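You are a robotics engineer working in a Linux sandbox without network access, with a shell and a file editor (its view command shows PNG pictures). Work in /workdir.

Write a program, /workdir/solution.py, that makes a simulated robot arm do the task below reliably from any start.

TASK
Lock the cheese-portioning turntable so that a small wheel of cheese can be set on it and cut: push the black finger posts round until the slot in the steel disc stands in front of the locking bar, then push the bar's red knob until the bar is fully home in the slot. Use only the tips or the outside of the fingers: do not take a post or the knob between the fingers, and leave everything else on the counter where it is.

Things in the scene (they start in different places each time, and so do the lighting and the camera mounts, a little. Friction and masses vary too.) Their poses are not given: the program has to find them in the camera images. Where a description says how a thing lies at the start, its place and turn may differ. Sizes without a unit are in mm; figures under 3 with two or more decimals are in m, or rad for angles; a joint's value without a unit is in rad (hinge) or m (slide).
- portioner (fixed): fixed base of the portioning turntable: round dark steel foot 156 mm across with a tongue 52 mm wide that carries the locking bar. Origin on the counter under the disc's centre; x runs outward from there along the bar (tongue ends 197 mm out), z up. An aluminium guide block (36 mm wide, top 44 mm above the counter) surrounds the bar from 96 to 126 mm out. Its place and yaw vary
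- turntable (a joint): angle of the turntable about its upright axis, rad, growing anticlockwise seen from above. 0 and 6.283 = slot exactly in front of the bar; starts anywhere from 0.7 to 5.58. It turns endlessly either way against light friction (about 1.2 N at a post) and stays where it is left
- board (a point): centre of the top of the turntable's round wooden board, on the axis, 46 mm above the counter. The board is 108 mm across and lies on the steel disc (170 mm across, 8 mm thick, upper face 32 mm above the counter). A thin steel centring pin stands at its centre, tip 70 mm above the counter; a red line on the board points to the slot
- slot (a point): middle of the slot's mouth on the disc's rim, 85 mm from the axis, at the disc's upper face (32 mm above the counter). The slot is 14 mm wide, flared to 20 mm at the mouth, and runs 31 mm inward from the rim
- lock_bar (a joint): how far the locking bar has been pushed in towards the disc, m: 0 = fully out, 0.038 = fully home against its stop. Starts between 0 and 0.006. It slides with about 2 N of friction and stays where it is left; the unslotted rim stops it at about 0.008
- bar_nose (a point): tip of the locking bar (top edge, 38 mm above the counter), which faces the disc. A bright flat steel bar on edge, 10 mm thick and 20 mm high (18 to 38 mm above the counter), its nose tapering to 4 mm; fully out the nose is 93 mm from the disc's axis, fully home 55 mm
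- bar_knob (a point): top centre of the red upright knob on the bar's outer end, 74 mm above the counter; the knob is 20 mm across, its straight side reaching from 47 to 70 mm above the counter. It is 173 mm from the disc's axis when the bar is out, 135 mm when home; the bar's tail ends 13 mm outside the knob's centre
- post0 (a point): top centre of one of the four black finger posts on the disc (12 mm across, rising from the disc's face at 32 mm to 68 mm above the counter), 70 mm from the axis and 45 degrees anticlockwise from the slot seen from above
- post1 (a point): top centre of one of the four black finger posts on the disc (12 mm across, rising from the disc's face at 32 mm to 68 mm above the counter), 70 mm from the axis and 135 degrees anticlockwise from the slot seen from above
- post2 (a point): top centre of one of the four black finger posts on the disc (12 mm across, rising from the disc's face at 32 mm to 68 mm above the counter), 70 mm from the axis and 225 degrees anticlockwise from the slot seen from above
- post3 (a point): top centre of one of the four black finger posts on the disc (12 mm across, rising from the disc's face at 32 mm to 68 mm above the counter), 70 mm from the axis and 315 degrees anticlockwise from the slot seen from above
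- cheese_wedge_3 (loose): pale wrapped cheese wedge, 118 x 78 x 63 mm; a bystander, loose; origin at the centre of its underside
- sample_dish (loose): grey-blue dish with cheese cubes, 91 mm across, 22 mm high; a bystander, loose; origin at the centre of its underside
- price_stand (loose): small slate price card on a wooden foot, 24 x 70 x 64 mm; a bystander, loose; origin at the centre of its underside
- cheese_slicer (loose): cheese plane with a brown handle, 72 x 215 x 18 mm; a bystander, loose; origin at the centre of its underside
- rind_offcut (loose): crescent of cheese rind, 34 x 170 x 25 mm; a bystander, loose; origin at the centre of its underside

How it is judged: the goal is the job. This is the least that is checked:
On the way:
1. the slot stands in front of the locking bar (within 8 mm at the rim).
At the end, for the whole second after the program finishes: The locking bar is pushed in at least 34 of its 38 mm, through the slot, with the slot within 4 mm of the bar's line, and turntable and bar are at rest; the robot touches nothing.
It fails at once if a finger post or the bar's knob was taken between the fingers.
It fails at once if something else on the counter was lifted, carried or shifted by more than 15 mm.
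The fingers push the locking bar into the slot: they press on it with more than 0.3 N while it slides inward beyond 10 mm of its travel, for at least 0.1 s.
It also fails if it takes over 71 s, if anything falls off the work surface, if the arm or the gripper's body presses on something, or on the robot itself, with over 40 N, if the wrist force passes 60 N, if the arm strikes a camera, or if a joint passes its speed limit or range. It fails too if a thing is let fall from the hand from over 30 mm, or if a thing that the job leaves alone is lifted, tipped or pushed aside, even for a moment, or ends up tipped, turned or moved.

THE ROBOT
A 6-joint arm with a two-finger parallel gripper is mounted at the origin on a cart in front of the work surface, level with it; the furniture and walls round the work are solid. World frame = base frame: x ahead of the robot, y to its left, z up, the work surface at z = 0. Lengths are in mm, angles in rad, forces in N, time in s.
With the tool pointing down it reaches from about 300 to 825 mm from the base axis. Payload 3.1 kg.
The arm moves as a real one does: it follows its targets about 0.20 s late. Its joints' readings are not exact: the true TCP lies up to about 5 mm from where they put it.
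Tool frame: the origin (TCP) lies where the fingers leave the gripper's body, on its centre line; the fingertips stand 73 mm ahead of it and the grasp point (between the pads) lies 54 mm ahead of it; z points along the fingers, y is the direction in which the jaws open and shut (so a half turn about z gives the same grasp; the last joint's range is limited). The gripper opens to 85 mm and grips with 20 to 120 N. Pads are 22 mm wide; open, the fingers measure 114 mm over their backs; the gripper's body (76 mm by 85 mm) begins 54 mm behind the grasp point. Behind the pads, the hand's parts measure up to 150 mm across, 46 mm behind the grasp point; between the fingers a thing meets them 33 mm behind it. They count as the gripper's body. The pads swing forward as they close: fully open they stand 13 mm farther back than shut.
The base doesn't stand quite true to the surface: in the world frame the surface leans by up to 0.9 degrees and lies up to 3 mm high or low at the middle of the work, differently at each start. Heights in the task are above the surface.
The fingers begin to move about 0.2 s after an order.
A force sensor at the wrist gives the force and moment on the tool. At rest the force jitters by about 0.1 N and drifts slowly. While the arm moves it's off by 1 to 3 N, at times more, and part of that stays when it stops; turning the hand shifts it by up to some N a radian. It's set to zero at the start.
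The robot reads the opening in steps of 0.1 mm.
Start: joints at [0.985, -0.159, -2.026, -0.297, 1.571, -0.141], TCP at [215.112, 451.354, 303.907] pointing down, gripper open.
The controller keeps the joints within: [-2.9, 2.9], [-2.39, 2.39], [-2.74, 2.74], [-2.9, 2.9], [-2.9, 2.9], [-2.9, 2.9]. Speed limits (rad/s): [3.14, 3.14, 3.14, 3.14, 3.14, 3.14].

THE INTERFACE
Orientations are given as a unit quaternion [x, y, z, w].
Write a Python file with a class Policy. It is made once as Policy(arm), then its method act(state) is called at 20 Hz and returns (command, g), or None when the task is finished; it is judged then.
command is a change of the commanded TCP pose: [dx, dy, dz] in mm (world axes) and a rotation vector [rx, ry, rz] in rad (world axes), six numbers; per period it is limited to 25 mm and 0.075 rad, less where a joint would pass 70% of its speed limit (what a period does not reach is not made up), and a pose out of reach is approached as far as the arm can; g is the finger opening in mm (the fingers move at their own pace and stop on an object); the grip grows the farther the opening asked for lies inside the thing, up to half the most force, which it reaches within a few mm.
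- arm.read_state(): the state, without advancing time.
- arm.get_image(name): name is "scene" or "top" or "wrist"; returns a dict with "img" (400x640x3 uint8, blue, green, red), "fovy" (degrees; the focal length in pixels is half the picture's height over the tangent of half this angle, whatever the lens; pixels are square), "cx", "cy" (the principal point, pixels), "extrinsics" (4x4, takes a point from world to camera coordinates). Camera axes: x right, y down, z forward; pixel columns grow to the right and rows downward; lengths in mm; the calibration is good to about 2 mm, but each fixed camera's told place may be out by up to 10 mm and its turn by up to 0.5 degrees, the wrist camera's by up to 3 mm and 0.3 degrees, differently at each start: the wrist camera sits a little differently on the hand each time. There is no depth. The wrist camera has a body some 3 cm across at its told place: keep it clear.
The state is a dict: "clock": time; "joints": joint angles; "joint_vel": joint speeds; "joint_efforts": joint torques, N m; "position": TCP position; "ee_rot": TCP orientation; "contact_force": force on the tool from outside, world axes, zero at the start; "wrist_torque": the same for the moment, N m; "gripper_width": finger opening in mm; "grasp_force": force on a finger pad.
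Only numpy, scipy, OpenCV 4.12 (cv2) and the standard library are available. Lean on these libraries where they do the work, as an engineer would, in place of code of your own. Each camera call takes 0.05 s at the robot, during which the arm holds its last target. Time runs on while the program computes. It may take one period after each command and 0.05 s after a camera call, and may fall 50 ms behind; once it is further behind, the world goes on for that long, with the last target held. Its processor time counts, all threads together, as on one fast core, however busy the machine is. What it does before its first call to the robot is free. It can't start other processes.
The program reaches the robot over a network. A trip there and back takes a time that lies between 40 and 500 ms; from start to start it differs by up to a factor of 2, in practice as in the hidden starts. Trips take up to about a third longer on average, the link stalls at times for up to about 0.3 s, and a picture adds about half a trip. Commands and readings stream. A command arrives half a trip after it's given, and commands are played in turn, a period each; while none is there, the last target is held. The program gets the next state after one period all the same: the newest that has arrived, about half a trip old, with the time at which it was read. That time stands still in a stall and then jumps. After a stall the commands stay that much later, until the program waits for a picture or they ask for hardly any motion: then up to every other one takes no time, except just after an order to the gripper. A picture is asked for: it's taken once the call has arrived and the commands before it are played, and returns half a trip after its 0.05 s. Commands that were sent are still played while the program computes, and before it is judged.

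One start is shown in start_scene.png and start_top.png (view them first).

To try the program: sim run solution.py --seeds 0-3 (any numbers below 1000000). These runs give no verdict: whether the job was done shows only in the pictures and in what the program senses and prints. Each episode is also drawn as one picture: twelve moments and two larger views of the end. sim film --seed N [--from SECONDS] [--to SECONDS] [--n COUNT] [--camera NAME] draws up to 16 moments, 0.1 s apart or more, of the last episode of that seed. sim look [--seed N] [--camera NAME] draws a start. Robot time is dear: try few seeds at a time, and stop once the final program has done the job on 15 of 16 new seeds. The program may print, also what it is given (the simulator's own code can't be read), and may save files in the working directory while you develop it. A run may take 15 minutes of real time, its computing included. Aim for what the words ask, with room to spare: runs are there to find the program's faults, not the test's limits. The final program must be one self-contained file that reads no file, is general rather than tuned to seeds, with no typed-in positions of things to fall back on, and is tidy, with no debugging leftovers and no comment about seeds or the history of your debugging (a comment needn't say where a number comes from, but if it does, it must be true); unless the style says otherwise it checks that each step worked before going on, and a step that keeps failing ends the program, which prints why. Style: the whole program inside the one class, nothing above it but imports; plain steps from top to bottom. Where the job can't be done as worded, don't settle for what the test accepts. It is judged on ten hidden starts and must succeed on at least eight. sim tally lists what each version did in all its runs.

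View /workdir/start_scene.png

View /workdir/start_top.png

```bash
cd /workdir; ls -la; sim --help; sim run --help; sim look --help; sim film --help; nproc; python3 -c "import cv2,scipy;print(cv2.__version__,scipy.__version__)"
```

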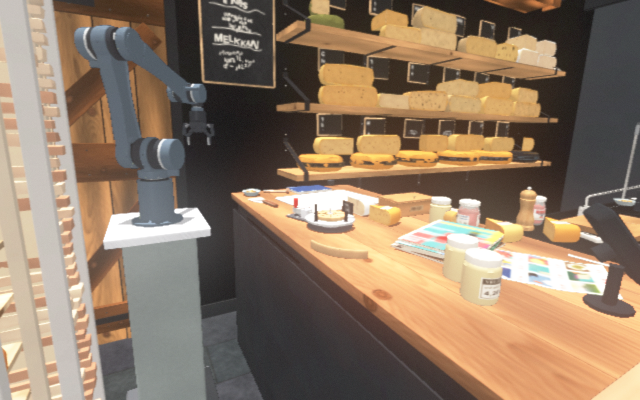

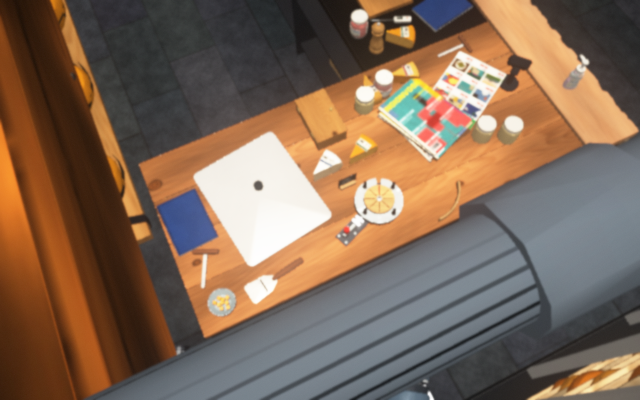

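```text
total 712
drwxr-xr-x  3 agent agent   4096 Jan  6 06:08 .
drwxr-xr-x 23 root  root    4096 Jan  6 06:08 ..
drwxr-xr-x  2 agent agent   4096 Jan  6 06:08 pics
-rw-r--r--  1 agent agent 379685 Jan  1  1970 start_scene.png
-rw-r--r--  1 agent agent 335130 Jan  1  1970 start_top.png
usage: sim [-h] {run,look,film,tally} ...

positional arguments:
  {run,look,film,tally}

options:
  -h, --help            show this help message and exit
usage: sim run [-h] [--seeds SEEDS] [--film] program

positional arguments:
  program

options:
  -h, --help     show this help message and exit
  --seeds SEEDS
  --film
usage: sim look [-h] [--seed SEED] [--camera CAMERA]

options:
  -h, --help       show this help message and exit
  --seed SEED
  --camera CAMERA
usage: sim film [-h] [--seed SEED] [--from START] [--to STOP] [--n N]
                [--camera CAMERA]

options:
  -h, --help       show this help message and exit
  --seed SEED
  --from START
  --to STOP
  --n N
  --camera CAMERA
4
4.12.0 1.16.1
```

```bash
cd /workdir; for s in 1 2 3 4 5 6; do sim look --seed $s --camera top; done; sim look --seed 1 --camera wrist; ls pics
cat > probe.py <<'E'
import numpy as np, cv2, pickle
class Policy:
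    def __init__(s,arm): s.arm=arm
    def act(s,st):
        np.set_printoptions(precision=3,suppress=True)
        print(st)
        for n in ['top','scene','wrist']:
            d=s.arm.get_image(n); E=np.array(d['extrinsics']); print(n,{k:v for k,v in d.items() if k not in('img','extrinsics')}); print(np.linalg.inv(E)); print(s.arm.read_state()['clock'])
        return None
E
sim run probe.py --seeds 0
```

```text
picture: /workdir/pics/look_1.png
picture: /workdir/pics/look_2.png
picture: /workdir/pics/look_3.png
picture: /workdir/pics/look_4.png
picture: /workdir/pics/look_5.png
picture: /workdir/pics/look_6.png
picture: /workdir/pics/look_7.png
look_1.png
look_2.png
look_3.png
look_4.png
look_5.png
look_6.png
look_7.png
seed 0: ran (1.9 s)
  peaks (forces smoothed over 0.04 s; joint_speed as a share of its limit): {'wrist_N': 0.07, 'joint_speed': 0.0}
  printed:
    {'clock': 0.0, 'joints': array([ 0.986, -0.158, -2.033, -0.289,  1.574, -0.141]), 'joint_vel': array([-0.   , -0.001, -0.001, -0.   , -0.001, -0.   ]), 'joint_efforts': array([ -0.011, -23.648,  18.245,  -4.471,  -0.01 ,   0.015]), 'position': array([212.621, 449.367, 298.666]), 'ee_rot': array([ 0.845,  0.534, -0.007,  0.001]), 'contact_force': array([0., 0., 0.]), 'wrist_torque': array([-0.   , -0.001,  0.   ]), 'grasp_force': 0.0, 'gripper_width': 85.40999999999998}
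    top {'fovy': 41.47307461612016, 'cx': 327.45857838792483, 'cy': 199.30694361383235}
    [[  -0.463   -0.816    0.345  -36.822]
     [  -0.886    0.428   -0.176  160.421]
     [  -0.004   -0.387   -0.922 1718.066]
     [   0.       0.       0.       1.   ]]
    0.1333
    scene {'fovy': 63.01083239940827, 'cx': 322.871663994024, 'cy': 195.45740381478123}
    [[    0.878    -0.128     0.461   -18.657]
     [   -0.477    -0.157     0.865 -1260.811]
     [   -0.038    -0.979    -0.199   330.278]
     [    0.        0.        0.        1.   ]]
    0.3667
    wrist {'fovy': 57.26694272750991, 'cx': 317.5711044122484, 'cy': 193.13913671794504}
    [[  0.903  -0.405  -0.141 263.862]
     [ -0.429  -0.858  -0.283 513.598]
     [ -0.006   0.316  -0.949 367.757]
     [  0.      0.      0.      1.   ]]
    0.5583
1 run
```

```bash
cd /workdir; python3 -c "
import cv2,numpy as np
I=[cv2.imread(f'pics/look_{i}.png') for i in range(1,8)]
print([i.shape for i in I])
cv2.imwrite('m.png',np.vstack([np.hstack(I[0:2]),np.hstack(I[2:4]),np.hstack(I[4:6])]))"
```

View /workdir/m.png

View /workdir/pics/look_7.png

```text
[(400, 640, 3), (400, 640, 3), (400, 640, 3), (400, 640, 3), (400, 640, 3), (400, 640, 3), (400, 640, 3)]
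```

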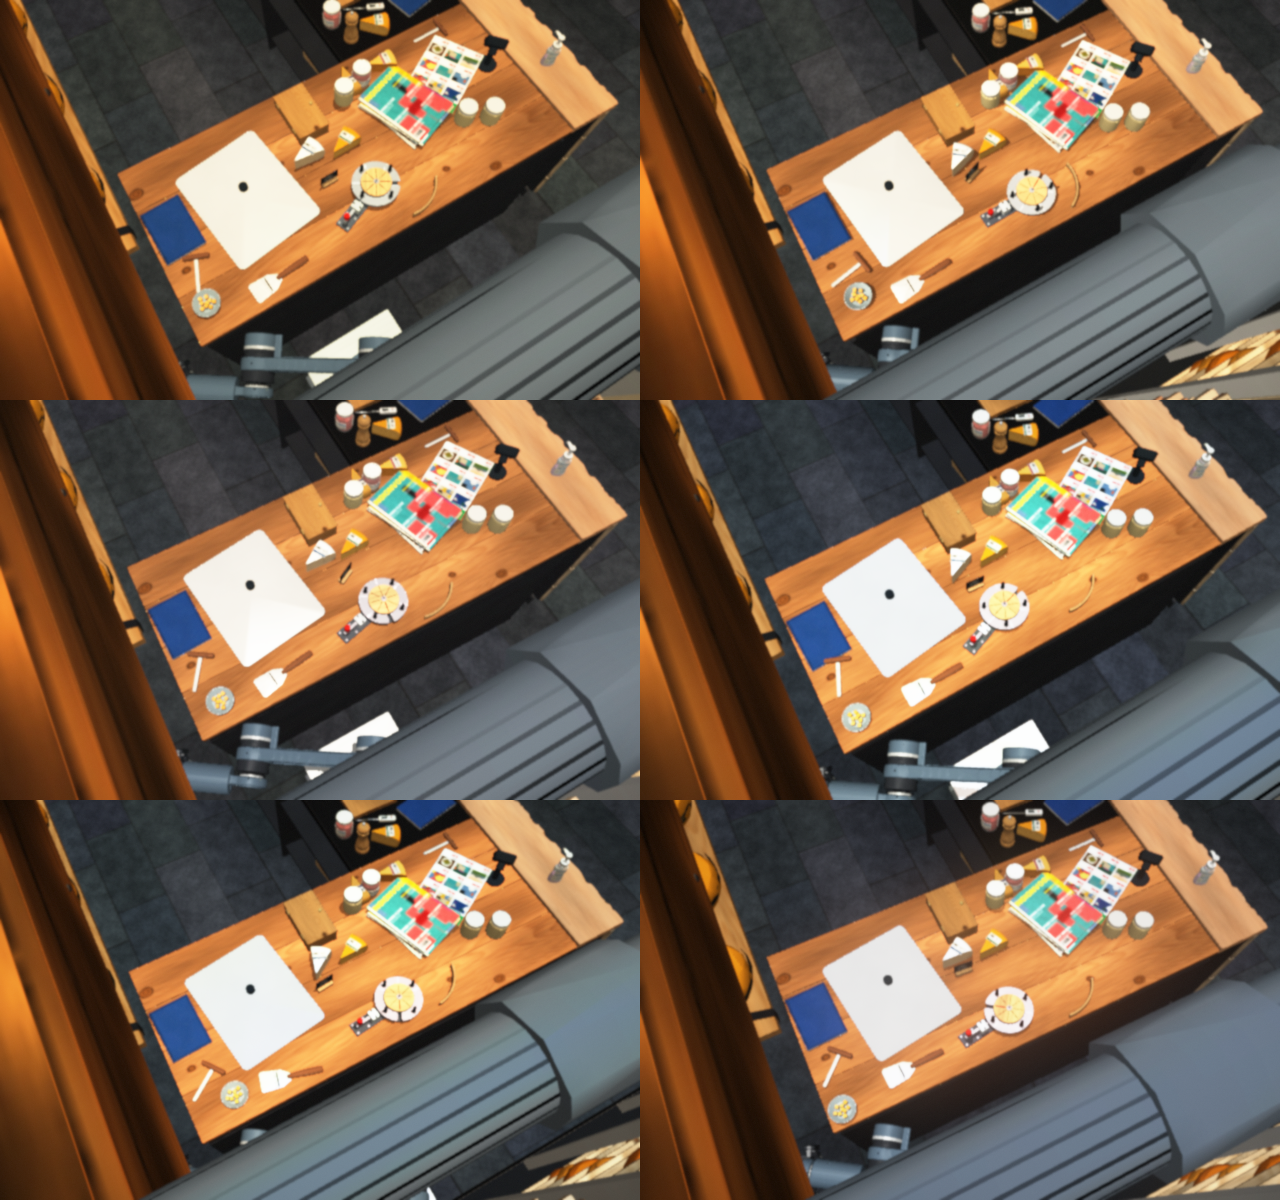

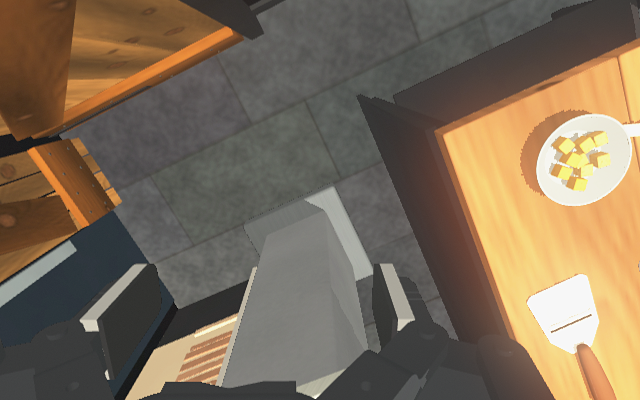

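```bash
cd /workdir; cat > t1.py <<'E'
import cv2,numpy as np
T=np.array([[-0.463,-0.816,0.345,-36.822],[-0.886,0.428,-0.176,160.421],[-0.004,-0.387,-0.922,1718.066],[0,0,0,1]]);E=np.linalg.inv(T)
f=200/np.tan(np.radians(41.47/2));K=np.array([[f,0,327.5],[0,f,199.3],[0,0,1]])
out=[]
for fn in ['start_top.png']+[f'pics/look_{i}.png' for i in range(1,7)]:
    im=cv2.imread(fn);s=3
    A=np.array([[s,0,100],[0,s,-900],[0,0,36],[0,0,1.]])
    H=K@E[:3]@A
    r=cv2.warpPerspective(im,H,(300,600),flags=cv2.INTER_LINEAR|cv2.WARP_INVERSE_MAP)
    g=np.arange(-34,35)*s;R=np.hypot(*np.meshgrid(g,g))
    t=np.where(R<54,.45,np.where(R<85,1,0)).astype(np.float32)
    m=cv2.matchTemplate(r.min(2).astype(np.float32),t,cv2.TM_CCOEFF_NORMED,mask=(R<102).astype(np.float32))
    m=np.nan_to_num(m,posinf=0,neginf=0)
    for k in range(3):
        _,v,_,p=cv2.minMaxLoc(m);print(round(v,2),(A@[p[0]+34,p[1]+34,1])[:2],end=' | ');cv2.circle(m,p,25,-1,-1)
    print();out.append(r[80:330,60:260])
cv2.imwrite('m.png',np.hstack(out))
E
python3 t1.py
cat > probe.py <<'E'
import numpy as np, cv2, pickle, os, glob
from scipy.spatial.transform import Rotation as Rot
class Policy:
    def __init__(s,arm):
        s.arm=arm; s.gen=s.run(); s.log=[]
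    def act(s,st):
        s.st=st; return next(s.gen,None)
    def down(s,yaw): return Rot.from_euler('z',yaw)*Rot.from_euler('x',np.pi)
    def move(s,p,yaw,v=300,w=1.0):
        dp=np.array(p)-s.p; dy=yaw-s.yaw
        n=int(max(np.linalg.norm(dp)/v,abs(dy)/w,.3)*1.5*20)+1
        u=np.linspace(0,1,n+1);u=u*u*(3-2*u)
        for d in np.diff(u): yield np.r_[dp*d,0,0,dy*d],0.
        s.p=np.array(p,float);s.yaw=yaw
        for i in range(14): yield np.zeros(6),0.
    def snap(s,n):
        d=s.arm.get_image(n);st=s.arm.read_state();s.log.append((n,d,st));print(n,st['clock'],s.p.round(1),round(s.yaw,3),st['position'].round(1),st['joints'].round(2),Rot.from_quat(st['ee_rot']).as_euler('xyz').round(3),st['contact_force'].round(1),st['gripper_width']);return d
    def run(s):
        s.p=s.st['position'].copy();R=Rot.from_quat(s.st['ee_rot']);M=R.as_matrix();s.yaw=np.arctan2(M[1,0],M[0,0])
        yield np.r_[0,0,0,(s.down(s.yaw)*R.inv()).as_rotvec()],0.
        d=s.snap('top');s.snap('scene')
        f=200/np.tan(np.radians(d['fovy']/2));K=np.array([[f,0,d['cx']],[0,f,d['cy']],[0,0,1]])
        A=np.array([[3,0,100],[0,3,-900],[0,0,36],[0,0,1.]])
        r=cv2.warpPerspective(d['img'],K@np.array(d['extrinsics'])[:3]@A,(300,600),flags=cv2.INTER_LINEAR|cv2.WARP_INVERSE_MAP)
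        g=np.arange(-34,35)*3;R=np.hypot(*np.meshgrid(g,g))
        t=np.where(R<54,.45,np.where(R<85,1,0)).astype(np.float32)
        m=np.nan_to_num(cv2.matchTemplate(r.min(2).astype(np.float32),t,cv2.TM_CCOEFF_NORMED,mask=(R<102).astype(np.float32)),posinf=0,neginf=0)
        _,v,_,p=cv2.minMaxLoc(m);c=(A@[p[0]+34,p[1]+34,1])[:2];print(v,c)
        for yaw,h,back,side in[(0,260,20,40),(0,190,20,40),(-.8,230,30,30),(np.pi/2,230,0,0)]:
            x=np.array([np.cos(yaw),np.sin(yaw)]);y=np.array([-x[1],x[0]])
            yield from s.move(np.r_[c-back*x+side*y,h],yaw)
            s.snap('wrist')
        os.makedirs('data',exist_ok=True)
        pickle.dump(s.log,open('data/p_%d_%d.pkl'%tuple(c),'wb'))
E
```

View /workdir/m.png

```text
0.78 [ 511. -318.] | 0.42 [841. -33.] | 0.39 [583. 105.] | 
0.76 [ 571. -339.] | 0.41 [874.  21.] | 0.4 [628. -27.] | 
0.77 [ 517. -369.] | 0.41 [862.   3.] | 0.4 [595. 126.] | 
0.79 [ 502. -330.] | 0.4 [865.  -6.] | 0.4 [595. 123.] | 
0.79 [ 514. -261.] | 0.41 [835.  12.] | 0.4 [562. 138.] | 
0.79 [ 484. -381.] | 0.42 [844.   3.] | 0.4 [583. 129.] | 
0.81 [ 496. -270.] | 0.41 [883.  -9.] | 0.4 [616. 129.] |
```

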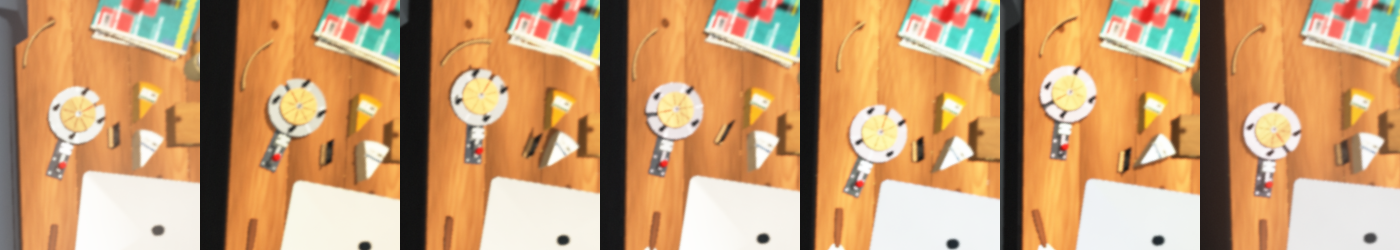

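```bash
cd /workdir; sim run probe.py --seeds 0-2; python3 -c "
import pickle,glob,cv2,numpy as np
R=[]
for f in sorted(glob.glob('data/p_*')):
    L=pickle.load(open(f,'rb'));I=[d['img'] for n,d,s in L if n=='wrist'];R.append(I)
cv2.imwrite('m.png',np.vstack([np.hstack([r[k] for r in R]) for k in range(4)]))"
```

View /workdir/m.png

```text
seed 0: stopped at 1.49 s: the arm or the gripper's body pressed on something with over 40 N (arm upper on cheese_cell_c5) (1.49 s)
  peaks (forces smoothed over 0.04 s; joint_speed as a share of its limit): {'wrist_N': 3.23, 'joint_speed': 0.23}
  printed:
    top 0.1917 [212.6 449.4 298.7] 1.127 [213.  450.  300.1] [ 0.99 -0.16 -2.03 -0.29  1.57 -0.14] [-3.137  0.008  1.127] [-0.4  0.7 -0.4] 85.40999999999998
    scene 0.3667 [212.6 449.4 298.7] 1.127 [214.4 450.9 302.9] [ 0.99 -0.16 -2.04 -0.31  1.57 -0.14] [ 3.14  -0.007  1.127] [-0.3  0.1  0.1] 70.97999999999999
    0.785590648651123 [ 493. -414.]
seed 1: stopped at 1.39 s: the arm or the gripper's body pressed on something with over 40 N (arm upper on cheese_cell_c5) (1.39 s)
  peaks (forces smoothed over 0.04 s; joint_speed as a share of its limit): {'wrist_N': 4.16, 'joint_speed': 0.22}
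  printed:
    top 0.1917 [211.1 450.5 296.2] 1.131 [211.9 451.3 297.2] [ 0.99 -0.15 -2.03 -0.3   1.57 -0.14] [-3.137  0.011  1.13 ] [ 0.6 -0.3 -0.8] 85.40999999999998
    scene 0.3333 [211.1 450.5 296.2] 1.131 [212.9 452.  300.3] [ 0.99 -0.16 -2.04 -0.32  1.57 -0.14] [ 3.14  -0.005  1.131] [ 0.1 -0.4 -0.6] 74.36
    0.7687803506851196 [ 520. -339.]
seed 2: stopped at 1.66 s: the arm or the gripper's body pressed on something with over 40 N (arm upper on cheese_cell_c5) (1.66 s)
  peaks (forces smoothed over 0.04 s; joint_speed as a share of its limit): {'wrist_N': 3.14, 'joint_speed': 0.24}
  printed:
    top 0.325 [213.  449.2 298.7] 1.126 [214.7 450.7 302.8] [ 0.99 -0.16 -2.04 -0.31  1.57 -0.14] [ 3.14  -0.006  1.126] [ 0.  -0.1 -0.2] 75.39999999999999
    scene 0.5167 [213.  449.2 298.7] 1.126 [215.2 451.  303.5] [ 0.99 -0.16 -2.04 -0.32  1.57 -0.14] [ 3.138 -0.011  1.126] [-0.  -0.2 -0.1] 47.839999999999996
    0.7566500306129456 [ 496. -375.]
seed 0 drawn, picture: /workdir/pics/film_4_0.png
seed 1 drawn, picture: /workdir/pics/film_4_1.png
seed 2 drawn, picture: /workdir/pics/film_4_2.png
3 run
Traceback (most recent call last):
  File "<string>", line 6, in <module>
    cv2.imwrite('m.png',np.vstack([np.hstack([r[k] for r in R]) for k in range(4)]))
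                                   ~~~~~~~~~^^^^^^^^^^^^^^^^^^^
ValueError: need at least one array to concatenate
```

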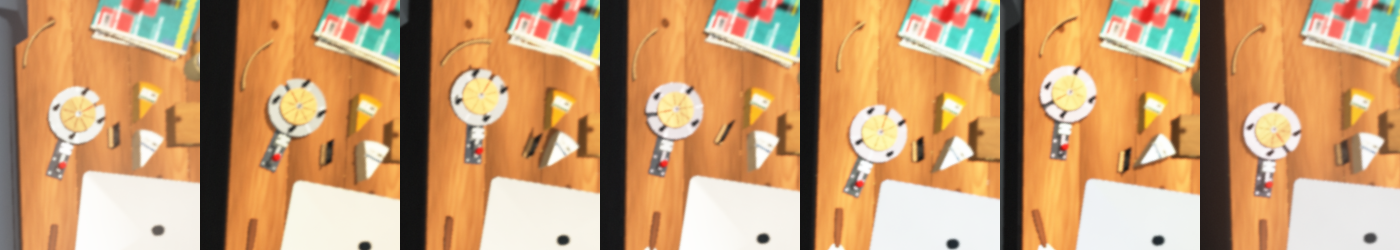

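View /workdir/pics/film_4_0.png

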